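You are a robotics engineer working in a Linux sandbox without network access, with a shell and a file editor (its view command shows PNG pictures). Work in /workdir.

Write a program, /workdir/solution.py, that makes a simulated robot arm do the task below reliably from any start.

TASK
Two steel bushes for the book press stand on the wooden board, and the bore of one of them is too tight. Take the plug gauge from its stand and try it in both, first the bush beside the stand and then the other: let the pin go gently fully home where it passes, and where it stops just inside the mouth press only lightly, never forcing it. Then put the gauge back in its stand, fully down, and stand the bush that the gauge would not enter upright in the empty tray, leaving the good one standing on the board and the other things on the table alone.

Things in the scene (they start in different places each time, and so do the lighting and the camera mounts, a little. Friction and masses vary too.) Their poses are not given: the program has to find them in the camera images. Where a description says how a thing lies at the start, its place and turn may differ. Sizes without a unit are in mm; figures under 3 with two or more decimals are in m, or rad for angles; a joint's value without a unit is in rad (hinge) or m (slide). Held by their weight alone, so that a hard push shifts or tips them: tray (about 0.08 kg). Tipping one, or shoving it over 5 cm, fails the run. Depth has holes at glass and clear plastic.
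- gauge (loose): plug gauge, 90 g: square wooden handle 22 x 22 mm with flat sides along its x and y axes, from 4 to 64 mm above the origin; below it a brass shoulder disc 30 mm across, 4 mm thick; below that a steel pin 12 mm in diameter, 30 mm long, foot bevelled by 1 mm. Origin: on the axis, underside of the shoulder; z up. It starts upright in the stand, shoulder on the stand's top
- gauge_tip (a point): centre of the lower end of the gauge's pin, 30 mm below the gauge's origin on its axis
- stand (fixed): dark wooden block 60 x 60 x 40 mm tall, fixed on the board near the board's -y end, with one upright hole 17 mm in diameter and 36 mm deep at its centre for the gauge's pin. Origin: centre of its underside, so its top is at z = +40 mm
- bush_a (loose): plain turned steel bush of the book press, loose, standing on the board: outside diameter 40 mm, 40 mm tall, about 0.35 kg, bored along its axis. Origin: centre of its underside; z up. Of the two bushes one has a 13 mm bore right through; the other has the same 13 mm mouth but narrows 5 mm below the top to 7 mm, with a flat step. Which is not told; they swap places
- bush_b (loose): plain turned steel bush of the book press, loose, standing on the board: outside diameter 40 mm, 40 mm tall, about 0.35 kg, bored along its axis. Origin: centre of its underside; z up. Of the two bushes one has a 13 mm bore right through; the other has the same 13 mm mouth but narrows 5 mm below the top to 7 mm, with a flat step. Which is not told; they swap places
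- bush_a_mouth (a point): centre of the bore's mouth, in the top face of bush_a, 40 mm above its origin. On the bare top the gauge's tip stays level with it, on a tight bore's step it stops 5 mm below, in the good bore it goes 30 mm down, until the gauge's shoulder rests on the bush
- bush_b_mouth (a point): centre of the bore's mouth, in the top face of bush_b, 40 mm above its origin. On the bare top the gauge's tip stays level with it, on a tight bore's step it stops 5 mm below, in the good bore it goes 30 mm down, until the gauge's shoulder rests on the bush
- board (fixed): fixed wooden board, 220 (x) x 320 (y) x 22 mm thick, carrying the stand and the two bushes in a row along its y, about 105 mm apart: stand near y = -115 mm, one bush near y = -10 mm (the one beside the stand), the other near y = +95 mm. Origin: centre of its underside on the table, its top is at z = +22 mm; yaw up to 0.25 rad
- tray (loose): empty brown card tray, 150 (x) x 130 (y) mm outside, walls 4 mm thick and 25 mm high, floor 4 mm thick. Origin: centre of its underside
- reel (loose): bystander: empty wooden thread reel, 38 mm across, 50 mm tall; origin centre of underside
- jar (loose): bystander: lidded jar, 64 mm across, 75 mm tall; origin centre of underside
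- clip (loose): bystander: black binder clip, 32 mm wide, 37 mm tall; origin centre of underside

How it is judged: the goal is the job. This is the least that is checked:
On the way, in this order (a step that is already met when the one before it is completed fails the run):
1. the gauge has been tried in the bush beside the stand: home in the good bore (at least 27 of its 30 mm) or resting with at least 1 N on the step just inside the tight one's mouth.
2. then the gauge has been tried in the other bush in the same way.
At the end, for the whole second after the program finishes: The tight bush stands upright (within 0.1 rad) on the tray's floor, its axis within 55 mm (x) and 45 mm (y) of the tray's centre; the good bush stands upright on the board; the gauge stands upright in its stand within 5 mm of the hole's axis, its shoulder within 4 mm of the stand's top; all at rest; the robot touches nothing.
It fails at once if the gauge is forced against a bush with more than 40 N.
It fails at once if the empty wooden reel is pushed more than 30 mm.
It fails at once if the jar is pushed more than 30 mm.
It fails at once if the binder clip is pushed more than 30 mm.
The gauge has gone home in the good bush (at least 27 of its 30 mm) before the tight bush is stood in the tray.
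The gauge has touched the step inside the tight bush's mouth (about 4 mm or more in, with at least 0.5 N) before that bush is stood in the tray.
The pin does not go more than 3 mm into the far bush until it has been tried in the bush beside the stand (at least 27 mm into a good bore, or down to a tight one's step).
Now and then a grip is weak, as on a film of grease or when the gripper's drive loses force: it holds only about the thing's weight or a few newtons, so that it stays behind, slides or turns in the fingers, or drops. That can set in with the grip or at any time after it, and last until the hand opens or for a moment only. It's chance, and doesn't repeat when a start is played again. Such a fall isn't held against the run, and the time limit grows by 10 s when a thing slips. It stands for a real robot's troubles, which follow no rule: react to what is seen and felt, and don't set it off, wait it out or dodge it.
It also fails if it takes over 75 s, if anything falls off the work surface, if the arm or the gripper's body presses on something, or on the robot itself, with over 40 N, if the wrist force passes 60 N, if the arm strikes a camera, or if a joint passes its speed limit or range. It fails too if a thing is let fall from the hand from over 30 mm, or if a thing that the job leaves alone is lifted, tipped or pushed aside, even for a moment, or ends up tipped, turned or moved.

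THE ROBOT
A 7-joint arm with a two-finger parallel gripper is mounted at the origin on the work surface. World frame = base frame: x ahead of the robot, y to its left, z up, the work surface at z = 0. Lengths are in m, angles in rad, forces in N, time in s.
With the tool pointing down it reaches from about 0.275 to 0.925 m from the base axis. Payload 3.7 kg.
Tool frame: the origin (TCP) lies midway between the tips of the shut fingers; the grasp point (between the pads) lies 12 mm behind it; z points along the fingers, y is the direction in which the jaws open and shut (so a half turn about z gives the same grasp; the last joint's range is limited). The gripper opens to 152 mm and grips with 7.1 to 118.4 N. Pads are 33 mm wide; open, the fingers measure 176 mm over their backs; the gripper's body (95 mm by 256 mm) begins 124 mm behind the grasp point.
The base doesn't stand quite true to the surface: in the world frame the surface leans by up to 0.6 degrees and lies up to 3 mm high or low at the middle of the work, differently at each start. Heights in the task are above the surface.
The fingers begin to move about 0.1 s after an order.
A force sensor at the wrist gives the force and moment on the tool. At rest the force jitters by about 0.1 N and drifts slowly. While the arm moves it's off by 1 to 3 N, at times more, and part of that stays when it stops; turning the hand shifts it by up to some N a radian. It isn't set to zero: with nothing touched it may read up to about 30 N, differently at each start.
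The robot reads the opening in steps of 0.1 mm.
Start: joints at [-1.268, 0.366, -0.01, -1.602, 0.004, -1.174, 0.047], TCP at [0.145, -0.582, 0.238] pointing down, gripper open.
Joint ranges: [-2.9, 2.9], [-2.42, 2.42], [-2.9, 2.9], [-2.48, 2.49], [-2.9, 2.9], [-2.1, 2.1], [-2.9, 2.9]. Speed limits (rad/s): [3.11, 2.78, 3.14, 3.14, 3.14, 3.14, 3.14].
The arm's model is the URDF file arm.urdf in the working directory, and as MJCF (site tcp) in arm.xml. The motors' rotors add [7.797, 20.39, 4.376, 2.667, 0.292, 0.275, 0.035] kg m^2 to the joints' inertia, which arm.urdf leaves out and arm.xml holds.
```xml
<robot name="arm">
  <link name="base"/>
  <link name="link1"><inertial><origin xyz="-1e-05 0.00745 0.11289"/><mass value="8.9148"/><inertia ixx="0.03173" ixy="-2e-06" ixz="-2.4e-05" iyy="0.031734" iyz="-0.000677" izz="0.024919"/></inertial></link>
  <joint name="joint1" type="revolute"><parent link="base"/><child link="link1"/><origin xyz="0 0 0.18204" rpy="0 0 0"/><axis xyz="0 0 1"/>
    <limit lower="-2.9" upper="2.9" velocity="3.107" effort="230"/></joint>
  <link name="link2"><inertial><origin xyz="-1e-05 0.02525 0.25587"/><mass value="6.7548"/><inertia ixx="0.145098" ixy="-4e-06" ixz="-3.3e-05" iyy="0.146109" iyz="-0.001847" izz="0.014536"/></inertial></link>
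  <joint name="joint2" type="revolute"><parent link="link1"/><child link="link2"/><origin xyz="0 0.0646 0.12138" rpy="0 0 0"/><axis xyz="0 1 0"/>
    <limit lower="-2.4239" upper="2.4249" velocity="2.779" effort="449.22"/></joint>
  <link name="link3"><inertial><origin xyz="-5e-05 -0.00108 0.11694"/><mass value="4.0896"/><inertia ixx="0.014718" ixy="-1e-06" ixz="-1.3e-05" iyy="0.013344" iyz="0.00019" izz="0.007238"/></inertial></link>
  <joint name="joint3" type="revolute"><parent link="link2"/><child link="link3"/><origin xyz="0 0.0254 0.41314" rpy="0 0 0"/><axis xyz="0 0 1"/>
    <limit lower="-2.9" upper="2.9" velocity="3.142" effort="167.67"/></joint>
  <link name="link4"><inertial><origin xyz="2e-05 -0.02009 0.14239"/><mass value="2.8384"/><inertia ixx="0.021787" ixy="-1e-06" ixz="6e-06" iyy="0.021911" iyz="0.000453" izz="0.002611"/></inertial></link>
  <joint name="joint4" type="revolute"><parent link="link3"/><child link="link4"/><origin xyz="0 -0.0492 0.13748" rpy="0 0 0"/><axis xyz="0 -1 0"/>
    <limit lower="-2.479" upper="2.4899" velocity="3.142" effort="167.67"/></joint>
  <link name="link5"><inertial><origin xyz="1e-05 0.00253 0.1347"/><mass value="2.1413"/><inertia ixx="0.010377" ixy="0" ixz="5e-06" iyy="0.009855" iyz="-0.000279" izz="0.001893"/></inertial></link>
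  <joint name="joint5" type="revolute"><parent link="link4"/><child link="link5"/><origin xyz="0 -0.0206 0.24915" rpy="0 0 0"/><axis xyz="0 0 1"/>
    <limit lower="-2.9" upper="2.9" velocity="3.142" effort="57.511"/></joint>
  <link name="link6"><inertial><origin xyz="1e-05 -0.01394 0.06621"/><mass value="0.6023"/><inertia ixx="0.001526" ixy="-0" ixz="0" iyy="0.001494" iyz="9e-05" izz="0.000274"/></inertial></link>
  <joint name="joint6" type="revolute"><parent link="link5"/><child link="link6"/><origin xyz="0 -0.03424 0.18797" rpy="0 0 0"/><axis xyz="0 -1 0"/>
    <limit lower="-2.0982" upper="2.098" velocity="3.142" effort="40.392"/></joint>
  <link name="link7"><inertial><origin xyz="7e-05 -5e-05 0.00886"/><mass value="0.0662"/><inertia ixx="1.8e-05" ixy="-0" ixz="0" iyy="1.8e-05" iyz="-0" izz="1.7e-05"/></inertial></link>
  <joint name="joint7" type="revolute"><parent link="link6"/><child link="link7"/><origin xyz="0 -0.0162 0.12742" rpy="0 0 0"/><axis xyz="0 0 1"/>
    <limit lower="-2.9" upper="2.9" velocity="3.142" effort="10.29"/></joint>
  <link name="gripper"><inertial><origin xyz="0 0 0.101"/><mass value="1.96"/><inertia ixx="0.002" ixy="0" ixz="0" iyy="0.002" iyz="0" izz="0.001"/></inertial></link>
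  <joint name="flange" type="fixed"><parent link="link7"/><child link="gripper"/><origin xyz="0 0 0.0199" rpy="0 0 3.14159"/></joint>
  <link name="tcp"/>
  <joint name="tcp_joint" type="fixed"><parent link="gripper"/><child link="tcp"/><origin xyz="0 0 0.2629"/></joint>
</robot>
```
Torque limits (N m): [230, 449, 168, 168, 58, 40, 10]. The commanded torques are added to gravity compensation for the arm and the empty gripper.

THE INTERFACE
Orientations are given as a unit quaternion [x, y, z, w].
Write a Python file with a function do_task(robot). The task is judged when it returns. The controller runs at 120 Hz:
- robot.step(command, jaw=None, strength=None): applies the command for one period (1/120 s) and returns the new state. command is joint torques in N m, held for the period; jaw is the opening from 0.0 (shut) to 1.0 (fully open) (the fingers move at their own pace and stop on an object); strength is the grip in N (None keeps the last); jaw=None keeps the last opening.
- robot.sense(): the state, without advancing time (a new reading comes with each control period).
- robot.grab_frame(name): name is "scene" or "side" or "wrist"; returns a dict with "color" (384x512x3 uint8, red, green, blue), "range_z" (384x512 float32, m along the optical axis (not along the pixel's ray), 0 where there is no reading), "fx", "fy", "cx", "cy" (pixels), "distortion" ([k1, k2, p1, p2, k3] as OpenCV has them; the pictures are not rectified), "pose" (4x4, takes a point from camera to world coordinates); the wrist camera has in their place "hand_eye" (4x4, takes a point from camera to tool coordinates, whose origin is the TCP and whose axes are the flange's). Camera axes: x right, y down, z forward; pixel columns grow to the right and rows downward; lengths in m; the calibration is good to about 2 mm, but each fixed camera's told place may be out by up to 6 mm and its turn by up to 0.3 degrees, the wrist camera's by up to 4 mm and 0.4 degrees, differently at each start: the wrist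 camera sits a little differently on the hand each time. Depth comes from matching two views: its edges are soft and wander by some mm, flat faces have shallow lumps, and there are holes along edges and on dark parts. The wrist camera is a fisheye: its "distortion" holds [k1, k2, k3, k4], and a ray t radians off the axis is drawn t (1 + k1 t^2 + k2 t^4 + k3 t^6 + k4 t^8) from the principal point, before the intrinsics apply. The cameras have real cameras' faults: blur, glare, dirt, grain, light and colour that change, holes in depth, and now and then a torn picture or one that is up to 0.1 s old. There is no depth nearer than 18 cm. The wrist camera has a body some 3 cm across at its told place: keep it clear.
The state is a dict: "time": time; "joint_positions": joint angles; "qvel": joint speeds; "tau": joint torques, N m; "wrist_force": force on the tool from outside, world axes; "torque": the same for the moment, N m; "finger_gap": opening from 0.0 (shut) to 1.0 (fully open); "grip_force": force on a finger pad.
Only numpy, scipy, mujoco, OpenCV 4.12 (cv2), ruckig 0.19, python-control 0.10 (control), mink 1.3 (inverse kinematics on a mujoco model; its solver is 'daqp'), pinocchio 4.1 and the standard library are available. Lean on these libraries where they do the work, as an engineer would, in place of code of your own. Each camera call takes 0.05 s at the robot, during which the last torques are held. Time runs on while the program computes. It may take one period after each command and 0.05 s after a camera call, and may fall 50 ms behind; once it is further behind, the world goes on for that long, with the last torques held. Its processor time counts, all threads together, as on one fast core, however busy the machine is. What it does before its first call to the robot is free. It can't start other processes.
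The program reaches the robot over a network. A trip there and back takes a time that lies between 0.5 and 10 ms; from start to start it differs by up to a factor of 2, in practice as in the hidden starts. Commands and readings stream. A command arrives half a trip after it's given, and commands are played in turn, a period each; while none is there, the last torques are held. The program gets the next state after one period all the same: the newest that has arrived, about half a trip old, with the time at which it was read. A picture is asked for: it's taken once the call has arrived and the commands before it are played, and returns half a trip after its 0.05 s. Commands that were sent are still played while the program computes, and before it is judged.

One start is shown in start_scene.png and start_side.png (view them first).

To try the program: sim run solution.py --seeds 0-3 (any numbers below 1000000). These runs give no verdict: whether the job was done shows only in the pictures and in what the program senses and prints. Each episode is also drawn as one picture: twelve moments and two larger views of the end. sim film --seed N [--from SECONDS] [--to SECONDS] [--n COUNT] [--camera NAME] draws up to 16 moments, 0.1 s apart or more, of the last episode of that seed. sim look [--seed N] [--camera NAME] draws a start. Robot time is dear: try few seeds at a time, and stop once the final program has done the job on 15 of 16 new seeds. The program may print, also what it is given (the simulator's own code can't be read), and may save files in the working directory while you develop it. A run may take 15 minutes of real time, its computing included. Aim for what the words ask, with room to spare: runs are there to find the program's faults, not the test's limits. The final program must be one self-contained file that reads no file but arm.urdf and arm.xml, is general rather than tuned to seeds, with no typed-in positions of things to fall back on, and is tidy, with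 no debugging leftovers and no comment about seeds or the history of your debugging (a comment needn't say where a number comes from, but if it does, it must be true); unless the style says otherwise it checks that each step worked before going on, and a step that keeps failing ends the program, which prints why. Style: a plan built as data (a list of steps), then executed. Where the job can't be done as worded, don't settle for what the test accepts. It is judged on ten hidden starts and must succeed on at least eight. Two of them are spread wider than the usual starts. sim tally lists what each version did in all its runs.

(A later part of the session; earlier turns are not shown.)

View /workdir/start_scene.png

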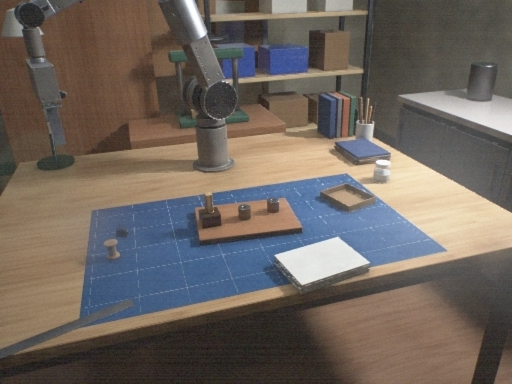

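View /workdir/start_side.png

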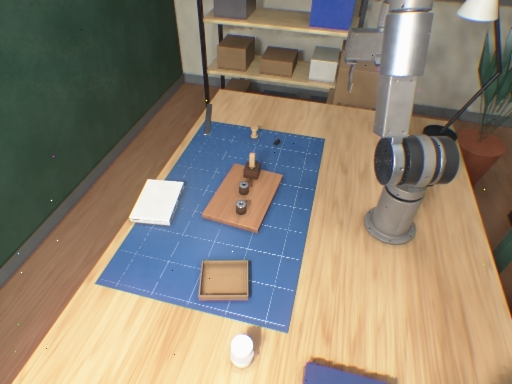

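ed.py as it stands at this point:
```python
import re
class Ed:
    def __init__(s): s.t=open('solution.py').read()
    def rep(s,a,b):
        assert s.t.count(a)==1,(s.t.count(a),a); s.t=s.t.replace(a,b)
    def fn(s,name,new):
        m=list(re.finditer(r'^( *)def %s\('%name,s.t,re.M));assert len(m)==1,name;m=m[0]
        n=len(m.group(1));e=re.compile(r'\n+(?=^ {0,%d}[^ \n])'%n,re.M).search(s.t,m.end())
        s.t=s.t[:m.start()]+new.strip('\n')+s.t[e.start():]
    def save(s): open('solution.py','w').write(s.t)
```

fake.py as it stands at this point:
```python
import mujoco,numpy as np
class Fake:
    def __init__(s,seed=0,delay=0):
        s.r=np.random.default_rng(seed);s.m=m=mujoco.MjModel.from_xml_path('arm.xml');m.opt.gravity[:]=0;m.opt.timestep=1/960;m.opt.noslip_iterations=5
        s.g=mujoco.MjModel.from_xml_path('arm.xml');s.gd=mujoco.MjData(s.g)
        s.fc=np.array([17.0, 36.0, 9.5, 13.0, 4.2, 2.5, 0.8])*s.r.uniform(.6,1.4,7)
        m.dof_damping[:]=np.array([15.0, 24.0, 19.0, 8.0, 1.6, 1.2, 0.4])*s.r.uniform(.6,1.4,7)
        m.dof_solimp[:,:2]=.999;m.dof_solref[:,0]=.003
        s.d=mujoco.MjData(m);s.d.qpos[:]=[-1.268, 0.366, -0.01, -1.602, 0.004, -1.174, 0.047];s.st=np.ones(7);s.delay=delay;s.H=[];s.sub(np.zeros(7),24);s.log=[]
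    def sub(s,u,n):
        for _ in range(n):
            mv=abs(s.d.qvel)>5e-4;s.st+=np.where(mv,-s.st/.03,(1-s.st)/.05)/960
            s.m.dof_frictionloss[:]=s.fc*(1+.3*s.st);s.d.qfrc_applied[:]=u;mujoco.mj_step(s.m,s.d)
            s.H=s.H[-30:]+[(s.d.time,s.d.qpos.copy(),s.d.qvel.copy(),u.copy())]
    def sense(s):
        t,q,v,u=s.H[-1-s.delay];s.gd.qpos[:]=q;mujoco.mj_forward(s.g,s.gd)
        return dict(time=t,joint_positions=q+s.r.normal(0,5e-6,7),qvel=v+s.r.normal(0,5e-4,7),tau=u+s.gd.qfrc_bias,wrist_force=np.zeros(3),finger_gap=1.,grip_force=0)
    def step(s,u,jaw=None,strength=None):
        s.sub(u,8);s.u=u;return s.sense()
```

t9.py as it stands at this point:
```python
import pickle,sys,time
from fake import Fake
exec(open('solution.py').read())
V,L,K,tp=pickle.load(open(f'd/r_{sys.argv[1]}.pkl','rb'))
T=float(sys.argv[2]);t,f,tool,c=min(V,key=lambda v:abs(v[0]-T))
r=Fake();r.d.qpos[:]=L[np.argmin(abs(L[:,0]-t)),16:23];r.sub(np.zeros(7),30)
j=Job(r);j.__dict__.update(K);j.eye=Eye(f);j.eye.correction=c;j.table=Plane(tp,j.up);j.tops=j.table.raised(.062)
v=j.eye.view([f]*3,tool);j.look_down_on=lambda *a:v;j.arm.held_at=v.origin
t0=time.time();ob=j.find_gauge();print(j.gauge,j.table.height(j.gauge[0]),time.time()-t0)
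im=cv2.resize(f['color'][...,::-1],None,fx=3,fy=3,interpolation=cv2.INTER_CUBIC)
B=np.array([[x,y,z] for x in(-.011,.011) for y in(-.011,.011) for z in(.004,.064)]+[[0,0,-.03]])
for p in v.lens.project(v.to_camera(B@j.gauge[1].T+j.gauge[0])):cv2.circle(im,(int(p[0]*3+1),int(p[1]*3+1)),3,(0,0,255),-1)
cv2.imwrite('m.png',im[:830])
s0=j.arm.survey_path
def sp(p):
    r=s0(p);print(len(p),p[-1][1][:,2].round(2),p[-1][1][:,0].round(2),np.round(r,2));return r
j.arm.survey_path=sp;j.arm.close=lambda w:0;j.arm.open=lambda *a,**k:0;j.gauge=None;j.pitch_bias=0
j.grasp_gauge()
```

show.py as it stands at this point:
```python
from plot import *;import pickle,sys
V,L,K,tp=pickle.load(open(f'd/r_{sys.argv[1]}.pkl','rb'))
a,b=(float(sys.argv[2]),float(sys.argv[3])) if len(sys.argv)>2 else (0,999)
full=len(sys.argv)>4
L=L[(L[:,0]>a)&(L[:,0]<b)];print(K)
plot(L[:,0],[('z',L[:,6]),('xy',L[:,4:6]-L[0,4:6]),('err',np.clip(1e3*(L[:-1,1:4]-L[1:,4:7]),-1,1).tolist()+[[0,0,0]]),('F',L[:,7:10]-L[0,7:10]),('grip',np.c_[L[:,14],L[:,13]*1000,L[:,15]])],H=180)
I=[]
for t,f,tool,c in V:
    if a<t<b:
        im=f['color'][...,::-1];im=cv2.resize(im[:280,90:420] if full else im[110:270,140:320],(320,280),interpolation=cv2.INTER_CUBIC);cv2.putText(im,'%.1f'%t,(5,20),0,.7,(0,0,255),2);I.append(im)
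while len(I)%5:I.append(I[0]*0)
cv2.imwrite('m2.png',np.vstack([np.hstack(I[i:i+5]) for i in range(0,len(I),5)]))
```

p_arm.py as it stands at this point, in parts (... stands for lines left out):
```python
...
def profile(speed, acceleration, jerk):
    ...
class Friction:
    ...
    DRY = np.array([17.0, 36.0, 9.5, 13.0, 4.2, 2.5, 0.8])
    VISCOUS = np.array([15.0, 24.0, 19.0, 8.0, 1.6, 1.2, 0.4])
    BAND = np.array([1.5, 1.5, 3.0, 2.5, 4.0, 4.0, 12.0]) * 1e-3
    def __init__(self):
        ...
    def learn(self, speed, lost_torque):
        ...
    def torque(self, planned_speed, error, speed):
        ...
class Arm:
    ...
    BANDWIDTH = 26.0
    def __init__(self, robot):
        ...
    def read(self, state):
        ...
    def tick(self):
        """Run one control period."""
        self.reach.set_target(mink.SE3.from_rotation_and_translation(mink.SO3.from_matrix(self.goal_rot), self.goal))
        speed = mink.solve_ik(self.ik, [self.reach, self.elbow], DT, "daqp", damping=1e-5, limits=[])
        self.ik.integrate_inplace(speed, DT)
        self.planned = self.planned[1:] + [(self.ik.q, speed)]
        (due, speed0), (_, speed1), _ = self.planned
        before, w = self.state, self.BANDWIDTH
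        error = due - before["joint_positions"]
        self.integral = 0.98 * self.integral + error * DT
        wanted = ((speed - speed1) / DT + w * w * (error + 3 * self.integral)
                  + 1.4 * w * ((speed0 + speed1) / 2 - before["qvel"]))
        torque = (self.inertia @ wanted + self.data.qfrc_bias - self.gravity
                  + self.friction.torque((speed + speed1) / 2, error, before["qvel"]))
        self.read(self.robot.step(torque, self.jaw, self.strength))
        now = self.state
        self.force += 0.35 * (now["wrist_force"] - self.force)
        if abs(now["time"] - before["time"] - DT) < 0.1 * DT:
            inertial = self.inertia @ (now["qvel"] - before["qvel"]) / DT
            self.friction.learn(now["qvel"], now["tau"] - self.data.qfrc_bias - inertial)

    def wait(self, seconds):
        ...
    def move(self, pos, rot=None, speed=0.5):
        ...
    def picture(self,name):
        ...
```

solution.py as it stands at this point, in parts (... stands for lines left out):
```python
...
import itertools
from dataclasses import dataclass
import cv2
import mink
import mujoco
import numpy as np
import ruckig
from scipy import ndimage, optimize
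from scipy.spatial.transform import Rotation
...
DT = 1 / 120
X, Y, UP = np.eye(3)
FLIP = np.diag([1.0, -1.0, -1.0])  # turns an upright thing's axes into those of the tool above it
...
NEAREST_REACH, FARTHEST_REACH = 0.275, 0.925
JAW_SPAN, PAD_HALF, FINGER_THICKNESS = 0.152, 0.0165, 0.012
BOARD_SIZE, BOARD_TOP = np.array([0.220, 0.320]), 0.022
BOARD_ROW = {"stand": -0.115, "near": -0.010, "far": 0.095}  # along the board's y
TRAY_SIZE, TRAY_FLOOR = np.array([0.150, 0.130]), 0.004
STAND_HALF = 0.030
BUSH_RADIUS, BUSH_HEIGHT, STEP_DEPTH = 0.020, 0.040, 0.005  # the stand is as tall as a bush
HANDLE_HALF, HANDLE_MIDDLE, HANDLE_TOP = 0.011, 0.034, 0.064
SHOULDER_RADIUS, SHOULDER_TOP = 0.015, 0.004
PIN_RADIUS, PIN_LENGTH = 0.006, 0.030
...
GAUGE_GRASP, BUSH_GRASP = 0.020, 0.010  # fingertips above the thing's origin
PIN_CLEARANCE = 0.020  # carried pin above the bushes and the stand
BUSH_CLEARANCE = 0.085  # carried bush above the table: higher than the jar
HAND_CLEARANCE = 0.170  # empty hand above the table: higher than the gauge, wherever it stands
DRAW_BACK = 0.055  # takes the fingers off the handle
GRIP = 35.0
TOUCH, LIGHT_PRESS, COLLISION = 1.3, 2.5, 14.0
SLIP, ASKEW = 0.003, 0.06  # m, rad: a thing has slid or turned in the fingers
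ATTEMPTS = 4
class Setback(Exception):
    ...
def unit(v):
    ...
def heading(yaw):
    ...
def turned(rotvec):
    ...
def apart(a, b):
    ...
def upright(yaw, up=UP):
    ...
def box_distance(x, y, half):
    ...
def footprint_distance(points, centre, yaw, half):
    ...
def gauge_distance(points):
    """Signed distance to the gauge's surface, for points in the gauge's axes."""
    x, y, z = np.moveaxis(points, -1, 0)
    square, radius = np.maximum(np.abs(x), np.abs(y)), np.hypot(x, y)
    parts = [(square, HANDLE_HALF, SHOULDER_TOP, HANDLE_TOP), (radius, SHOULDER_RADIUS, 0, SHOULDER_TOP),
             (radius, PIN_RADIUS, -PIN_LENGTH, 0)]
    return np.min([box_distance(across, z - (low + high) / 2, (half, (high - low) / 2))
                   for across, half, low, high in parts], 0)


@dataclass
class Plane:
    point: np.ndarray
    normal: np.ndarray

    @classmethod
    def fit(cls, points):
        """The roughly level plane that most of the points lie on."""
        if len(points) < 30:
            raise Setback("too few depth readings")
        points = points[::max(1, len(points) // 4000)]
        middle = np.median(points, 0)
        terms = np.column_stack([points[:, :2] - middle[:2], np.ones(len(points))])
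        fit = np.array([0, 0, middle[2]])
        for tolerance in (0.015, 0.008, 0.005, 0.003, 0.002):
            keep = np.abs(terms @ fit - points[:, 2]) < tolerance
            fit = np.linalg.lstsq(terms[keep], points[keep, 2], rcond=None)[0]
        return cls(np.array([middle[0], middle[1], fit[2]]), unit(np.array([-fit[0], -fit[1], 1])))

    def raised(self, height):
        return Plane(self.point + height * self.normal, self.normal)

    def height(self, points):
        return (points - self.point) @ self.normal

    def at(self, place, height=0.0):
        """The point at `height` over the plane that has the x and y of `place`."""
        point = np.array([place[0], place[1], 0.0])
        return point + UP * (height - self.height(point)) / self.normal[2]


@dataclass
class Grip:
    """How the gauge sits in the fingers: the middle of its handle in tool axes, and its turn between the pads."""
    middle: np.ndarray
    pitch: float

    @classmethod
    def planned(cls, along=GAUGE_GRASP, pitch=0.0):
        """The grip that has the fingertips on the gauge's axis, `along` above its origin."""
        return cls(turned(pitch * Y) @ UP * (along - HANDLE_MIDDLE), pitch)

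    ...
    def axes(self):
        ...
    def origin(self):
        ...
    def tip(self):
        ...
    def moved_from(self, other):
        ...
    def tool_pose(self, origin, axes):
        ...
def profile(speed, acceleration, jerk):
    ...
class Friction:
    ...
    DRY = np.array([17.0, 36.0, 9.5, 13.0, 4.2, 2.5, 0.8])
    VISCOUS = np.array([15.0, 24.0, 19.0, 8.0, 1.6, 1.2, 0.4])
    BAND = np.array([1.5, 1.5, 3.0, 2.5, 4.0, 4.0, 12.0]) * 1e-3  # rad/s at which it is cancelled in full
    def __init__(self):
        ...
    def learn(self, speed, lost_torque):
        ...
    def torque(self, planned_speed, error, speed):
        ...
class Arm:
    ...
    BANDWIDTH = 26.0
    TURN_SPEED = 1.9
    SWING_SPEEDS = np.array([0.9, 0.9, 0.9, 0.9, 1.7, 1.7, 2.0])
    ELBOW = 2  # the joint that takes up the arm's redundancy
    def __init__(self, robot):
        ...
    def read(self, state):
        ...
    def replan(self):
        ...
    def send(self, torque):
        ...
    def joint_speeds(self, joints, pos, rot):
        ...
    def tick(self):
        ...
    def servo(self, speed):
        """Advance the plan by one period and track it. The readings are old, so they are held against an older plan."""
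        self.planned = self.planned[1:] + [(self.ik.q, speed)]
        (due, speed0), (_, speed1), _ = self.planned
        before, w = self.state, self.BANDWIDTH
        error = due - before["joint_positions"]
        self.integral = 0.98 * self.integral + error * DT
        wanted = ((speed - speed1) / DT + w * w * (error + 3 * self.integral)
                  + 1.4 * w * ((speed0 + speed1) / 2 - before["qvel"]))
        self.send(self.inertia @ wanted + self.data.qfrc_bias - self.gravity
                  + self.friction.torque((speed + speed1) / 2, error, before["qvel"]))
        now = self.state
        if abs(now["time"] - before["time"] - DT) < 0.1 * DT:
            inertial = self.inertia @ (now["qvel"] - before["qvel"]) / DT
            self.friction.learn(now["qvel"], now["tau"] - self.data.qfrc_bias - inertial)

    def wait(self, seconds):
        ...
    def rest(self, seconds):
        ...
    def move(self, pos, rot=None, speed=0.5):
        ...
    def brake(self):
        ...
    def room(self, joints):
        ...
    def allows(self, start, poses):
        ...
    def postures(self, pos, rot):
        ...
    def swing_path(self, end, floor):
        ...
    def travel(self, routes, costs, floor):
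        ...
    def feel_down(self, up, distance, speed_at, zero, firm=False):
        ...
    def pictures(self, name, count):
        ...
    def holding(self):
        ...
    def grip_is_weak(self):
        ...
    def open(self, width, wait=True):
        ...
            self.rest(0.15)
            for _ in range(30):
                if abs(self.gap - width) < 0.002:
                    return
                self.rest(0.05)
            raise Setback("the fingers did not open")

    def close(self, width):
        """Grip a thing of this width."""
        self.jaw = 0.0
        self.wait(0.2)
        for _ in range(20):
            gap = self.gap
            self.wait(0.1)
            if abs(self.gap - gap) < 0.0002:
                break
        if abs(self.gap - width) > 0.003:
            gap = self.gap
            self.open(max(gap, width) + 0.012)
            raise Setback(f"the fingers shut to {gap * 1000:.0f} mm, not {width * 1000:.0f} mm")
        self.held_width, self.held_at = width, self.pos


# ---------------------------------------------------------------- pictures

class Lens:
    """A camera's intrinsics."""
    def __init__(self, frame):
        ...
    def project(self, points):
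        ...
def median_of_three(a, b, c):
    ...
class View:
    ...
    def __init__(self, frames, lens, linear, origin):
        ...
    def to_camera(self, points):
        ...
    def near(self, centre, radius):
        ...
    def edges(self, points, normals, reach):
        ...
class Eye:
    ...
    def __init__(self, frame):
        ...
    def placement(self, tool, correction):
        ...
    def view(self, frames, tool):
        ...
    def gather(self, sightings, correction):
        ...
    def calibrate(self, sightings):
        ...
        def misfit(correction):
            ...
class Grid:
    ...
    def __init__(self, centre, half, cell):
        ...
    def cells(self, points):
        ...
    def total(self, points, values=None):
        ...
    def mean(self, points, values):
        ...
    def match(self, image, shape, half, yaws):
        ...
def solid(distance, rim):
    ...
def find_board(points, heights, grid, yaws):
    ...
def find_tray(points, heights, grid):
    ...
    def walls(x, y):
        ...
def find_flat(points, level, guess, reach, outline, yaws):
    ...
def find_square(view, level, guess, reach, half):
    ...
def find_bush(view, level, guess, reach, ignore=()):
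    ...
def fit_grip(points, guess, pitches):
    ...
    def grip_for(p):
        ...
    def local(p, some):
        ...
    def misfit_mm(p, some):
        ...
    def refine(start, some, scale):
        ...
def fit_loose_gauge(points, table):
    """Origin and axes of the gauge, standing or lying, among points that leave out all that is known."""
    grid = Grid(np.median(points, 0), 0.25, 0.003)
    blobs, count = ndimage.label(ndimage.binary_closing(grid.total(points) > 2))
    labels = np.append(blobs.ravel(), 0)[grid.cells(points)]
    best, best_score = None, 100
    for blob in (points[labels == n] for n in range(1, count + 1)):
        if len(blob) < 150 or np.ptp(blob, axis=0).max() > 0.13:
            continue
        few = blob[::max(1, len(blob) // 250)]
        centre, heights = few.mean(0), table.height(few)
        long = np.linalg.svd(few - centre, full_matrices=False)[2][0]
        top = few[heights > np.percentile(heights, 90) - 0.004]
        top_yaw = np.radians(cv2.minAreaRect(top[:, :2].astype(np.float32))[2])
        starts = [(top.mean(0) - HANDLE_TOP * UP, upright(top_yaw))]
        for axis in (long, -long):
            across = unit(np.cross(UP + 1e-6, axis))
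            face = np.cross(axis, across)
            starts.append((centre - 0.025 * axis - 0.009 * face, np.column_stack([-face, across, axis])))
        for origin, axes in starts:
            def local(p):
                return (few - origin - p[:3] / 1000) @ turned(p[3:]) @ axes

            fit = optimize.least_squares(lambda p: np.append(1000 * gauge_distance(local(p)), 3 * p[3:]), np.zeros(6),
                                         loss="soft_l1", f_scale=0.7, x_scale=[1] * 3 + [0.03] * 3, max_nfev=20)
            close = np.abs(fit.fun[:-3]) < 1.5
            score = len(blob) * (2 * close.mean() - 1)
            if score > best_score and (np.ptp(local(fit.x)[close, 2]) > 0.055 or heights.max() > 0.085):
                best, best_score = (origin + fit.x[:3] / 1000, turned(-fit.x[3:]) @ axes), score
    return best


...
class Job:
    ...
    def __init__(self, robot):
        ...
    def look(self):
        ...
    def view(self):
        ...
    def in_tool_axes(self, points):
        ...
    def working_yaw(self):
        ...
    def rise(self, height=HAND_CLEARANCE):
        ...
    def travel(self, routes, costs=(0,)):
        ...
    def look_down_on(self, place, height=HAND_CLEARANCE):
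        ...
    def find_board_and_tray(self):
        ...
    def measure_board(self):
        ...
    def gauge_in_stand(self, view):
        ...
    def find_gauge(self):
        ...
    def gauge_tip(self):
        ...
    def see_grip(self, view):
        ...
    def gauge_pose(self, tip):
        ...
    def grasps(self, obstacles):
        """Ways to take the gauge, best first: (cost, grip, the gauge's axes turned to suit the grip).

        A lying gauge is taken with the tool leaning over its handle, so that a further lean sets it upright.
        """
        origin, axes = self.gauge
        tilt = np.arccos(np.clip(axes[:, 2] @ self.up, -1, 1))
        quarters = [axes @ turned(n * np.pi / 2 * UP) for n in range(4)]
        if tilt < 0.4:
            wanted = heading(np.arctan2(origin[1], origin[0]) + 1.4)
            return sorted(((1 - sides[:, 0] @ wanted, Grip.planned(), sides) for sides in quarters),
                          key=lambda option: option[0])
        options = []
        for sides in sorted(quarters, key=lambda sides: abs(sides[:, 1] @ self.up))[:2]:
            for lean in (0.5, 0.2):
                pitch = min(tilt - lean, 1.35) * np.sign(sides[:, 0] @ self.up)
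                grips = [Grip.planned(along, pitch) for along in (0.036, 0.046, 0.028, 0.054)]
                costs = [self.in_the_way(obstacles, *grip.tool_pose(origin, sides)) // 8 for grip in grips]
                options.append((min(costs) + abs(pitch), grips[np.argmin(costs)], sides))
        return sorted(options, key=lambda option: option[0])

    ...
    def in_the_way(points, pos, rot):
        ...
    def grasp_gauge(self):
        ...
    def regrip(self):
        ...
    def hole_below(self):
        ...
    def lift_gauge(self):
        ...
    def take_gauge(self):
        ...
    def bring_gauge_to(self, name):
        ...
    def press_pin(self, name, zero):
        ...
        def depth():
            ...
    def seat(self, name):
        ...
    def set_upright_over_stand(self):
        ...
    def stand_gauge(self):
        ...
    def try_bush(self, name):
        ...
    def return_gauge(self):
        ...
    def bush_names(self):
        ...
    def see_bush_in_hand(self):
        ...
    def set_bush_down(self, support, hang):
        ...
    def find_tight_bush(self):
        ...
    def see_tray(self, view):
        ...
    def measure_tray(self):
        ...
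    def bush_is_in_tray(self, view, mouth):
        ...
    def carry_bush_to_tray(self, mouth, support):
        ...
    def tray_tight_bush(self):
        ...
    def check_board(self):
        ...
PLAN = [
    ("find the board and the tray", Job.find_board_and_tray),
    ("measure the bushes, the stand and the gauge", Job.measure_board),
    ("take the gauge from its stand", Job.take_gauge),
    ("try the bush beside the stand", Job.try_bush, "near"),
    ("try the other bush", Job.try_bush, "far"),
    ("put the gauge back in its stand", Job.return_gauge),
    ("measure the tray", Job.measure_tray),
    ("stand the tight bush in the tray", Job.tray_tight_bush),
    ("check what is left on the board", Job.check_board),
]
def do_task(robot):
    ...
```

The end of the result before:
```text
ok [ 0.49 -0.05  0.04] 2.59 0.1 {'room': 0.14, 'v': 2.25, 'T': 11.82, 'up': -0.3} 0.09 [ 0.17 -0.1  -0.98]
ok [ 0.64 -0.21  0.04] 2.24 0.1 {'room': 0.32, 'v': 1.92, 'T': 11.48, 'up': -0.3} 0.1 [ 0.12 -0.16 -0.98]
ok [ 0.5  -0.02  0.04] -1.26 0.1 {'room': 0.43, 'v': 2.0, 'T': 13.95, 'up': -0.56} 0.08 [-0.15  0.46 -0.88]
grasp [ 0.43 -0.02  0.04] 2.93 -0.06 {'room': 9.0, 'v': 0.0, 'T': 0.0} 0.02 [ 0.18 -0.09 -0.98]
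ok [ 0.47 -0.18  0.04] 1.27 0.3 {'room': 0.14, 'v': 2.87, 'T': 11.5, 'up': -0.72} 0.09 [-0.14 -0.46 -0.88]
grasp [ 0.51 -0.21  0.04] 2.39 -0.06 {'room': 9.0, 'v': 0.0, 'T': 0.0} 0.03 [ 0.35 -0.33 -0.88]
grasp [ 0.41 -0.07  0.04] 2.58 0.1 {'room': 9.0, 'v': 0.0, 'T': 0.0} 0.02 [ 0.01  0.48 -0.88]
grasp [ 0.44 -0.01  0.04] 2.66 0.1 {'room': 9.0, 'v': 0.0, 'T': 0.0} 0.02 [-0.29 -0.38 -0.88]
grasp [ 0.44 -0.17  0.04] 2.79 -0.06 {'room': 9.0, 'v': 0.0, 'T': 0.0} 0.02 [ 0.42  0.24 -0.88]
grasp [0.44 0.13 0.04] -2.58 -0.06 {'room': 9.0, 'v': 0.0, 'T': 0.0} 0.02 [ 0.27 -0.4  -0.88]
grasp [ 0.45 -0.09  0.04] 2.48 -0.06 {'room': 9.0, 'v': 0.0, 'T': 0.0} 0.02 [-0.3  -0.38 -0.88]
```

```bash
cd /workdir; (cat solution.py dbg.py hook1.py; echo "WHEN=lambda j:'near' in j.passes and apart(j.arm.pos,j.mouths['near'])>.02") > dev.py; sim run dev.py --seeds 3;  (cat solution.py dbg.py hook1.py; echo "WHEN=lambda j:'stand' in j.mouths and apart(j.arm.pos,j.mouths['stand'])>.042") > dev.py; sim run dev.py --seeds 6
```

```text
seed 3: stopped at 1.52 s: joint 7 passed its speed limit (1.52 s, 0.34 s of it while the program computed)
  peaks (forces smoothed over 0.04 s; joint_speed as a share of its limit): {'wrist_N': 49.11, 'joint_speed': 1.14}
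  printed:
    Traceback (most recent call last):
      File "/workdir/dev.py", line 1222, in do_task
        try:_do(robot)
            ~~~^^^^^^^
      File "/workdir/dev.py", line 1191, in do_task
        action(job, *arguments)
        ~~~~~~^^^^^^^^^^^^^^^^^
      File "/workdir/dev.py", line 785, in measure_board
        self.arm.move(np.append(pos[:2], HAND_CLEARANCE - 0.015), rot)
        ~~~~~~~~~~~~~^^^^^^^^^^^^^^^^^^^^^^^^^^^^^^^^^^^^^^^^^^^^^^^^^
      File "/workdir/dev.py", line 296, in move
        self.tick()
        ~~~~~~~~~^^
      File "/workdir/dev.py", line 255, in tick
        self.servo(self.joint_speeds(self.ik, self.goal, self.goal_rot))
        ~~~~~~~~~~^^^^^^^^^^^^^^^^^^^^^^^^^^^^^^^^^^^^^^^^^^^^^^^^^^^^^^
      File "/workdir/dev.py", line 266, in servo
        self.send(self.inertia @ wanted + self.data.qfrc_bias - self.gravity
        ~~~~~~~~~^^^^^^^^^^^^^^^^^^^^^^^^^^^^^^^^^^^^^^^^^^^^^^^^^^^^^^^^^^^
      File "/workdir/dev.py", line 1209, in send
        s0(a,t);s=a.state;L.append(np.r_[s['time'],a.goal,a.pos,s['wrist_force'],s['torque'],a.gap,s['grip_force'],0,s['joint_positions']])
        ~~^^^^^
      File "/workdir/dev.py", line 244, in send
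        self.read(self.robot.step(torque, self.jaw, GRIP))
                  ~~~~~~~~~~~~~~~^^^^^^^^^^^^^^^^^^^^^^^^
    Over: ended
    
    During handling of the above exception, another exception occurred:
    
    Traceback (most recent call last):
      File "/workdir/dev.py", line 1225, in do_task
        j=J[0];tag='%d'%(abs(V[0][2][0][0])*1e4%1000);A=np.array(L)
          ~^^^
    IndexError: list index out of range
    0.7 s: done: find the board and the tray
    1.2 s: could not measure the bushes, the stand and the gauge: a joint came near its limit
seed 3 drawn, picture: /workdir/pics/film_23_3.png
1 run
seed 6: stopped at 1.47 s: joint 7 passed its speed limit (1.47 s, 0.33 s of it while the program computed)
  peaks (forces smoothed over 0.04 s; joint_speed as a share of its limit): {'wrist_N': 49.34, 'joint_speed': 1.11}
  printed:
    Traceback (most recent call last):
      File "/workdir/dev.py", line 1222, in do_task
        try:_do(robot)
            ~~~^^^^^^^
      File "/workdir/dev.py", line 1191, in do_task
        action(job, *arguments)
        ~~~~~~^^^^^^^^^^^^^^^^^
      File "/workdir/dev.py", line 785, in measure_board
        self.arm.move(np.append(pos[:2], HAND_CLEARANCE - 0.015), rot)
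        ~~~~~~~~~~~~~^^^^^^^^^^^^^^^^^^^^^^^^^^^^^^^^^^^^^^^^^^^^^^^^^
      File "/workdir/dev.py", line 296, in move
        self.tick()
        ~~~~~~~~~^^
      File "/workdir/dev.py", line 255, in tick
        self.servo(self.joint_speeds(self.ik, self.goal, self.goal_rot))
        ~~~~~~~~~~^^^^^^^^^^^^^^^^^^^^^^^^^^^^^^^^^^^^^^^^^^^^^^^^^^^^^^
      File "/workdir/dev.py", line 266, in servo
        self.send(self.inertia @ wanted + self.data.qfrc_bias - self.gravity
        ~~~~~~~~~^^^^^^^^^^^^^^^^^^^^^^^^^^^^^^^^^^^^^^^^^^^^^^^^^^^^^^^^^^^
      File "/workdir/dev.py", line 1209, in send
        s0(a,t);s=a.state;L.append(np.r_[s['time'],a.goal,a.pos,s['wrist_force'],s['torque'],a.gap,s['grip_force'],0,s['joint_positions']])
        ~~^^^^^
      File "/workdir/dev.py", line 244, in send
        self.read(self.robot.step(torque, self.jaw, GRIP))
                  ~~~~~~~~~~~~~~~^^^^^^^^^^^^^^^^^^^^^^^^
    Over: ended
    
    During handling of the above exception, another exception occurred:
    
    Traceback (most recent call last):
      File "/workdir/dev.py", line 1225, in do_task
        j=J[0];tag='%d'%(abs(V[0][2][0][0])*1e4%1000);A=np.array(L)
          ~^^^
    IndexError: list index out of range
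    0.7 s: done: find the board and the tray
    1.2 s: could not measure the bushes, the stand and the gauge: a joint came near its limit
seed 6 drawn, picture: /workdir/pics/film_24_6.png
1 run
```

```bash
cd /workdir; python - <<'E'
from ed import *
e=Ed()
e.rep('''        self.planned = self.planned[1:]''','''        self.ik.integrate_inplace(speed, DT)
        self.planned = self.planned[1:]''')
e.save()
E
cat > t11.py <<'E'
from fake import Fake
exec(open('solution.py').read())
r=Fake(1,8);j=Job(r);a=j.arm;j.table=Plane(0*X,UP);j.tops=j.table.raised(.062);j.pitch_bias=0
E=[];s0=a.servo
def sv(v): s0(v);E.append(np.r_[abs(a.planned[1][0]-a.state['joint_positions']).max(),abs(a.state['qvel']).max(),a.pos[2]])
a.servo=sv;a.close=lambda w:0;a.open=lambda *a,**k:0
a.move(np.array([.55,-.1,.17]),upright(0)@FLIP);a.move(np.array([.55,-.1,.17]),upright(1.57)@FLIP)
j.board=(np.array([.55,0,0]),0);j.mouths['stand']=np.array([.55,-.115,.062])
j.gauge=(np.array([.58,0,.037]),upright(2.8)@turned(1.5*Y));j.grasp_gauge();print(a.pos,a.goal,a.state['time']);j.set_upright_over_stand();print(a.pos,a.goal,a.state['time']);print(np.max(E,0))
E
python t11.py && { (cat solution.py dbg.py hook1.py; echo "WHEN=lambda j:'near' in j.passes and apart(j.arm.pos,j.mouths['near'])>.02") > dev.py; sim run dev.py --seeds 3; }
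```

```text
[0.54618678 0.01204457 0.03961014] [0.54616497 0.01202936 0.03954654] 5.983333333333074
[ 0.54998445 -0.11496442  0.16998722] [ 0.55  -0.115  0.17 ] 8.541666666666723
[0.00451299 1.90422474 0.23854749]
seed 3: ran (63.31 s, 0.88 s of it while the program computed)
  peaks (forces smoothed over 0.04 s; joint_speed as a share of its limit): {'wrist_N': 6.57, 'joint_speed': 0.64}
  printed:
    0.7 s: done: find the board and the tray
    6.3 s: done: measure the bushes, the stand and the gauge
    9.7 s: done: take the gauge from its stand
      near: the pin is 29.8 mm in, pressed with 5.9 N
    the near bush is good
    15.4 s: done: try the bush beside the stand
    DROP 16.6583
    17.2 s: could not try the other bush: the gauge has left the fingers
        t 23.2 grip [1.3  0.   5.77] -1.142 bias -0.000 F 35
        t 30.0 grip [1.08 0.   5.96] -1.115 bias -0.000 F 35
      stand: the pin is 30.3 mm in, pressed with 4.2 N
      far: the pin is 4.8 mm in, pressed with 5.0 N
    the far bush is tight
    40.2 s: done: try the other bush
      stand: the pin is 29.9 mm in, pressed with 7.3 N
    48.0 s: done: put the gauge back in its stand
    49.6 s: done: measure the tray
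    60.1 s: done: stand the tight bush in the tray
    61.8 s: done: check what is left on the board
    tag 964 calib [ 1.5  3.2  0.4  0.5 -0.7  0.  -1.7] weak None
seed 3 drawn, picture: /workdir/pics/film_25_3.png
1 run
```

```bash
cd /workdir; sim film --seed 3 --from 17 --to 35 --n 16; (cat solution.py dbg.py hook1.py; echo "WHEN=lambda j:'stand' in j.mouths and apart(j.arm.pos,j.mouths['stand'])>.042") > dev.py; sim run dev.py --seeds 6; ls -t pics | head -3
```

```text
picture: /workdir/pics/part_0_3.png
seed 6: stopped at 15.27 s: the force at the wrist passed 60 N (15.27 s, 0.62 s of it while the program computed)
  peaks (forces smoothed over 0.04 s; joint_speed as a share of its limit): {'wrist_N': 70.39, 'joint_speed': 0.65}
  printed:
    0.7 s: done: find the board and the tray
    6.0 s: done: measure the bushes, the stand and the gauge
    9.4 s: done: take the gauge from its stand
    DROP 9.7667
    10.3 s: could not try the bush beside the stand: the gauge was not seen in the fingers
    10.7 s: could not try the bush beside the stand: the gauge has left the fingers
    tag 839 calib [ 2.1  1.1  3.2  0.8 -1.4  0.  -0.6] weak None
seed 6 drawn, picture: /workdir/pics/film_26_6.png
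1 run
film_26_6.png
part_0_3.png
film_25_3.png
```

View /workdir/pics/part_0_3.png

```bash
cd /workdir; python t9.py 839 12 | tail -12;cp m.png m3.png;  python show.py 839 9 16 f >/dev/null
```

View /workdir/m3.png

View /workdir/m.png

View /workdir/pics/film_26_6.png

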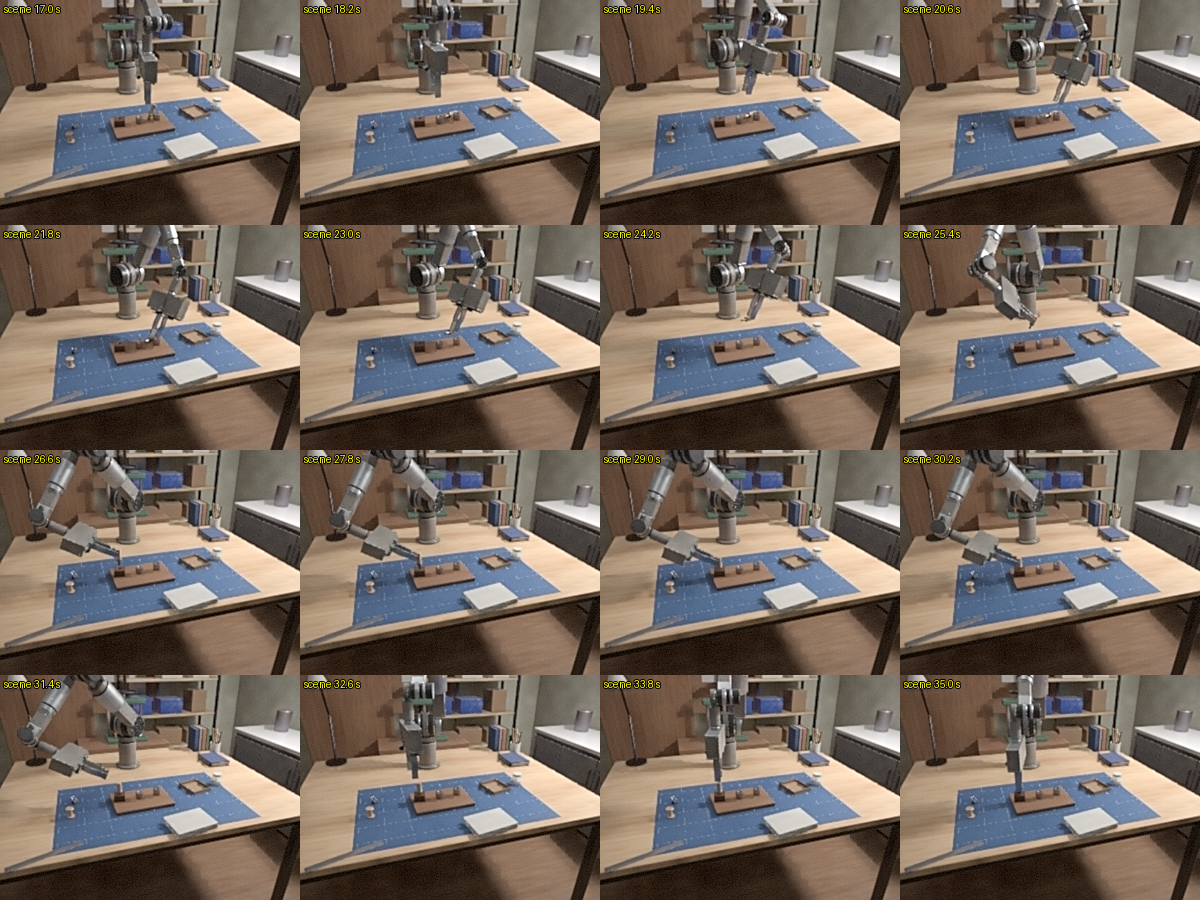

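```text
(array([ 0.39961968, -0.21448277,  0.04169307]), array([[-0.08569546, -0.8339345 , -0.54516927],
       [ 0.10583752, -0.55170564,  0.82729638],
       [-0.99068396,  0.01319618,  0.13554023]])) 0.03694172118093457 0.042994022369384766
Traceback (most recent call last):
  File "/workdir/t9.py", line 14, in <module>
    s0=j.arm.survey_path
       ^^^^^^^^^^^^^^^^^
AttributeError: 'Arm' object has no attribute 'survey_path'
```

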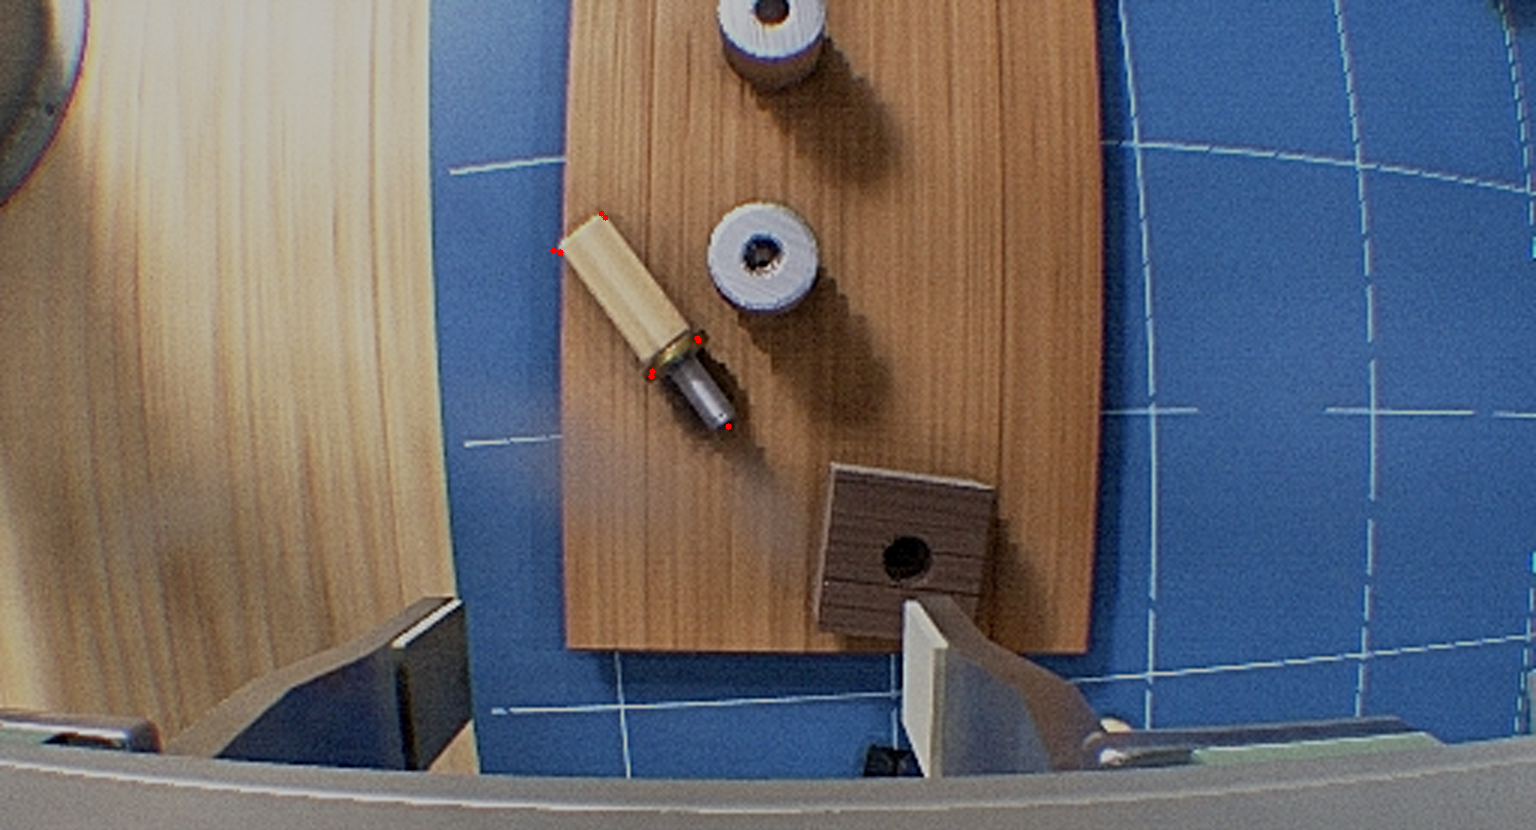

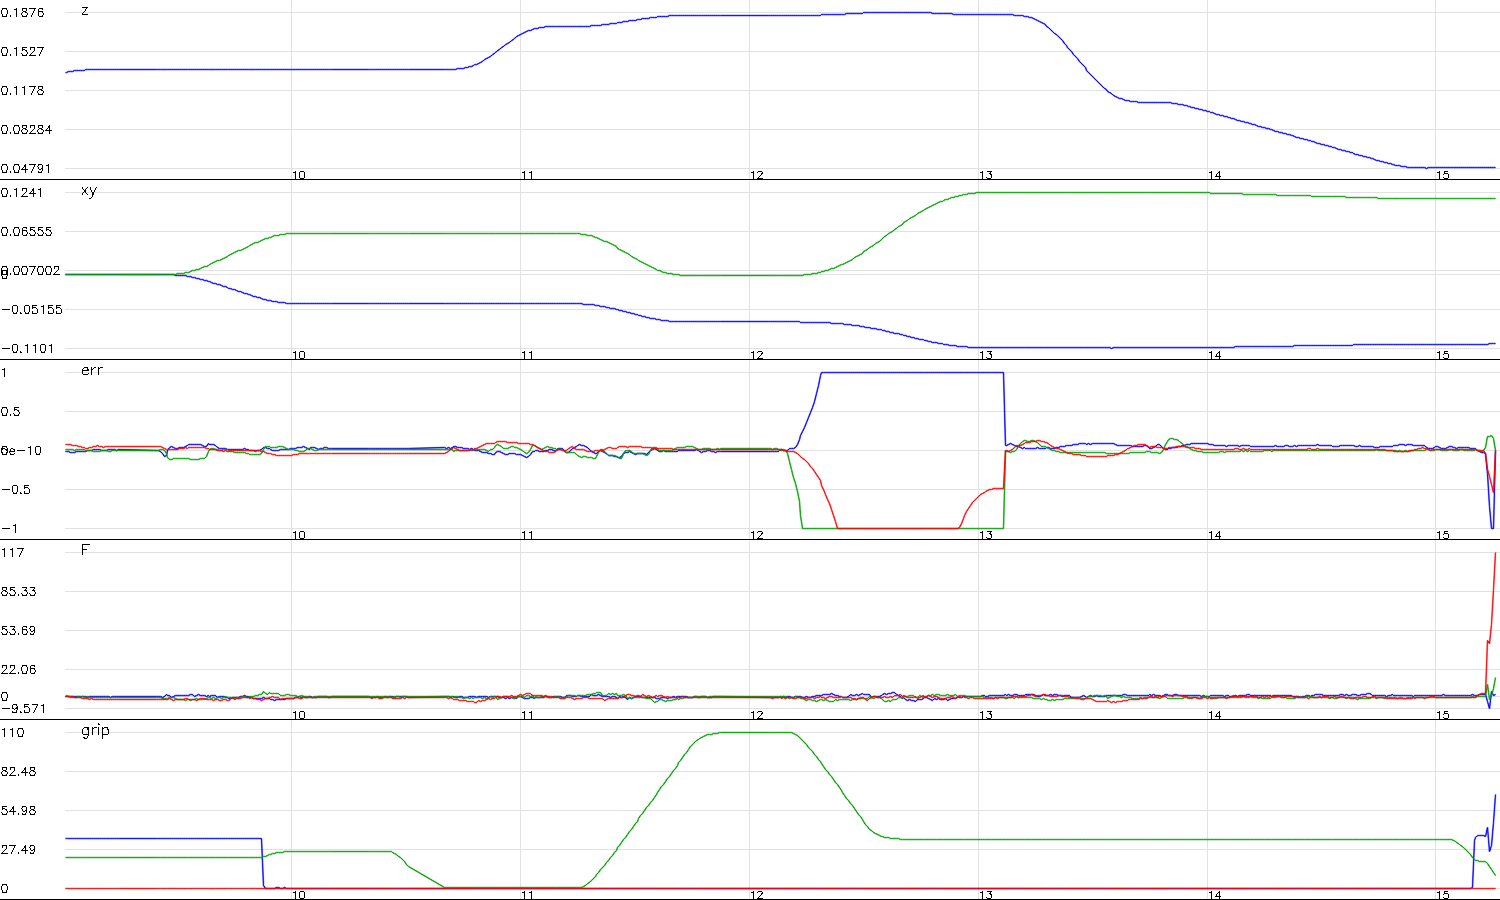

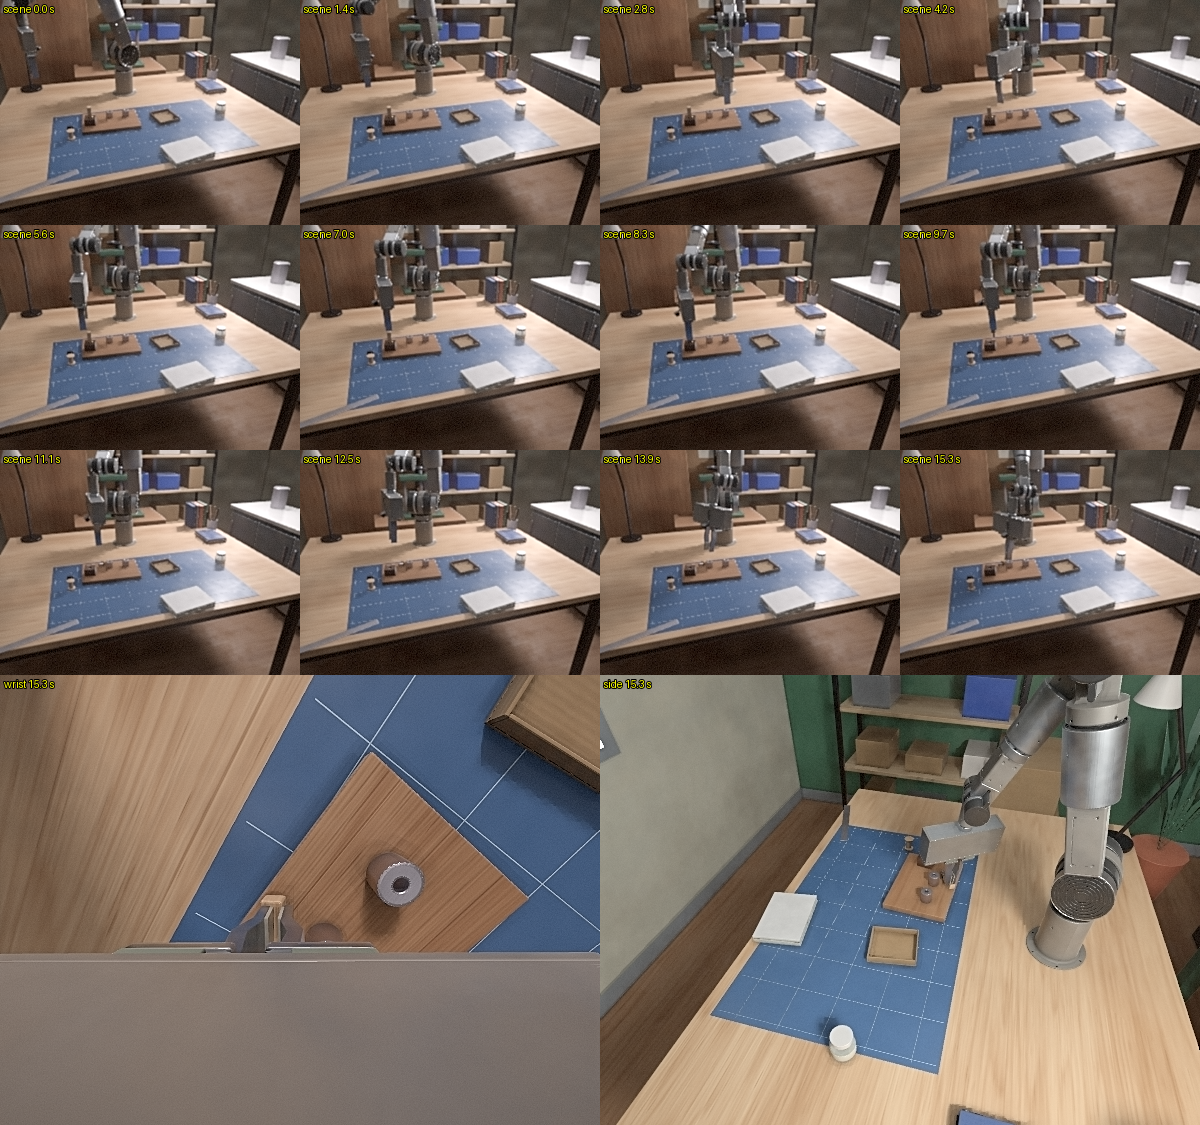

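```bash
cd /workdir; python - <<'E'
from ed import *
e=Ed()
e.rep('turned(-fit.x[3:]) @ axes','turned(fit.x[3:]) @ axes')
e.rep('''    def planned(cls, along=GAUGE_GRASP, pitch=0.0):
        """The grip that has the fingertips on the gauge's axis, `along` above its origin."""
        return cls(turned(pitch * Y) @ UP * (along - HANDLE_MIDDLE), pitch)''','''    def planned(cls, along=GAUGE_GRASP, pitch=0.0, beyond=0.0):
        """The grip whose fingertips reach `beyond` the point of the gauge's axis that is `along` above its origin."""
        return cls(turned(pitch * Y) @ UP * (along - HANDLE_MIDDLE) - beyond * UP, pitch)''')
e.rep('''                grips = [Grip.planned(along, pitch) for''','''                beyond = 0.008 - PAD_HALF * np.sin(tilt - abs(pitch))  # the pads' lower corners stay off the ground
                grips = [Grip.planned(along, pitch, beyond) for''')
e.fn('close','''
    def close(self, width):
        """Grip a thing of this width."""
        self.jaw, force, gaps = 0.0, self.force.copy(), [self.gap]
        while len(gaps) * DT < 0.3 or (gaps[-12] - gaps[-1] > 0.0002 and len(gaps) * DT < 2):
            self.tick()
            gaps.append(self.gap)
            if self.gap < width - 0.003 or np.linalg.norm(self.force - force) > COLLISION:
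                self.open(width + 0.012)
                raise Setback("the fingers did not shut cleanly")
        if self.gap > width + 0.003:
            self.open(self.gap + 0.012)
            raise Setback("the fingers stopped too far apart")
        self.held_width, self.held_at = width, self.pos
''')
e.save()
t=open('t9.py').read();open('t9.py','w').write(t[:t.index('s0=j.arm.survey')])
E
python t9.py 839 12;  (cat solution.py dbg.py hook1.py; echo "WHEN=lambda j:'stand' in j.mouths and apart(j.arm.pos,j.mouths['stand'])>.042") > dev.py; sim run dev.py --seeds 6
```

```text
(array([ 0.39961968, -0.21448277,  0.04169307]), array([[ 0.04035391, -0.84573973, -0.53206755],
       [-0.03735736, -0.53340603,  0.84503398],
       [-0.99848685, -0.01422379, -0.05311963]])) 0.03694172118093457 0.043761253356933594
seed 6: ran (13.91 s, 0.66 s of it while the program computed)
  peaks (forces smoothed over 0.04 s; joint_speed as a share of its limit): {'wrist_N': 3.16, 'joint_speed': 0.65}
  printed:
    0.7 s: done: find the board and the tray
    6.0 s: done: measure the bushes, the stand and the gauge
    9.3 s: done: take the gauge from its stand
    DROP 9.7
    10.3 s: could not try the bush beside the stand: the gauge was not seen in the fingers
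    10.6 s: could not try the bush beside the stand: the gauge has left the fingers
    12.1 s: could not try the bush beside the stand: the arm can't reach the pose
    12.5 s: could not try the bush beside the stand: the arm can't reach the pose
    giving up
    tag 839 calib [ 2.1  1.1  3.2  0.8 -1.4  0.  -0.6] weak None
seed 6 drawn, picture: /workdir/pics/film_27_6.png
1 run
```

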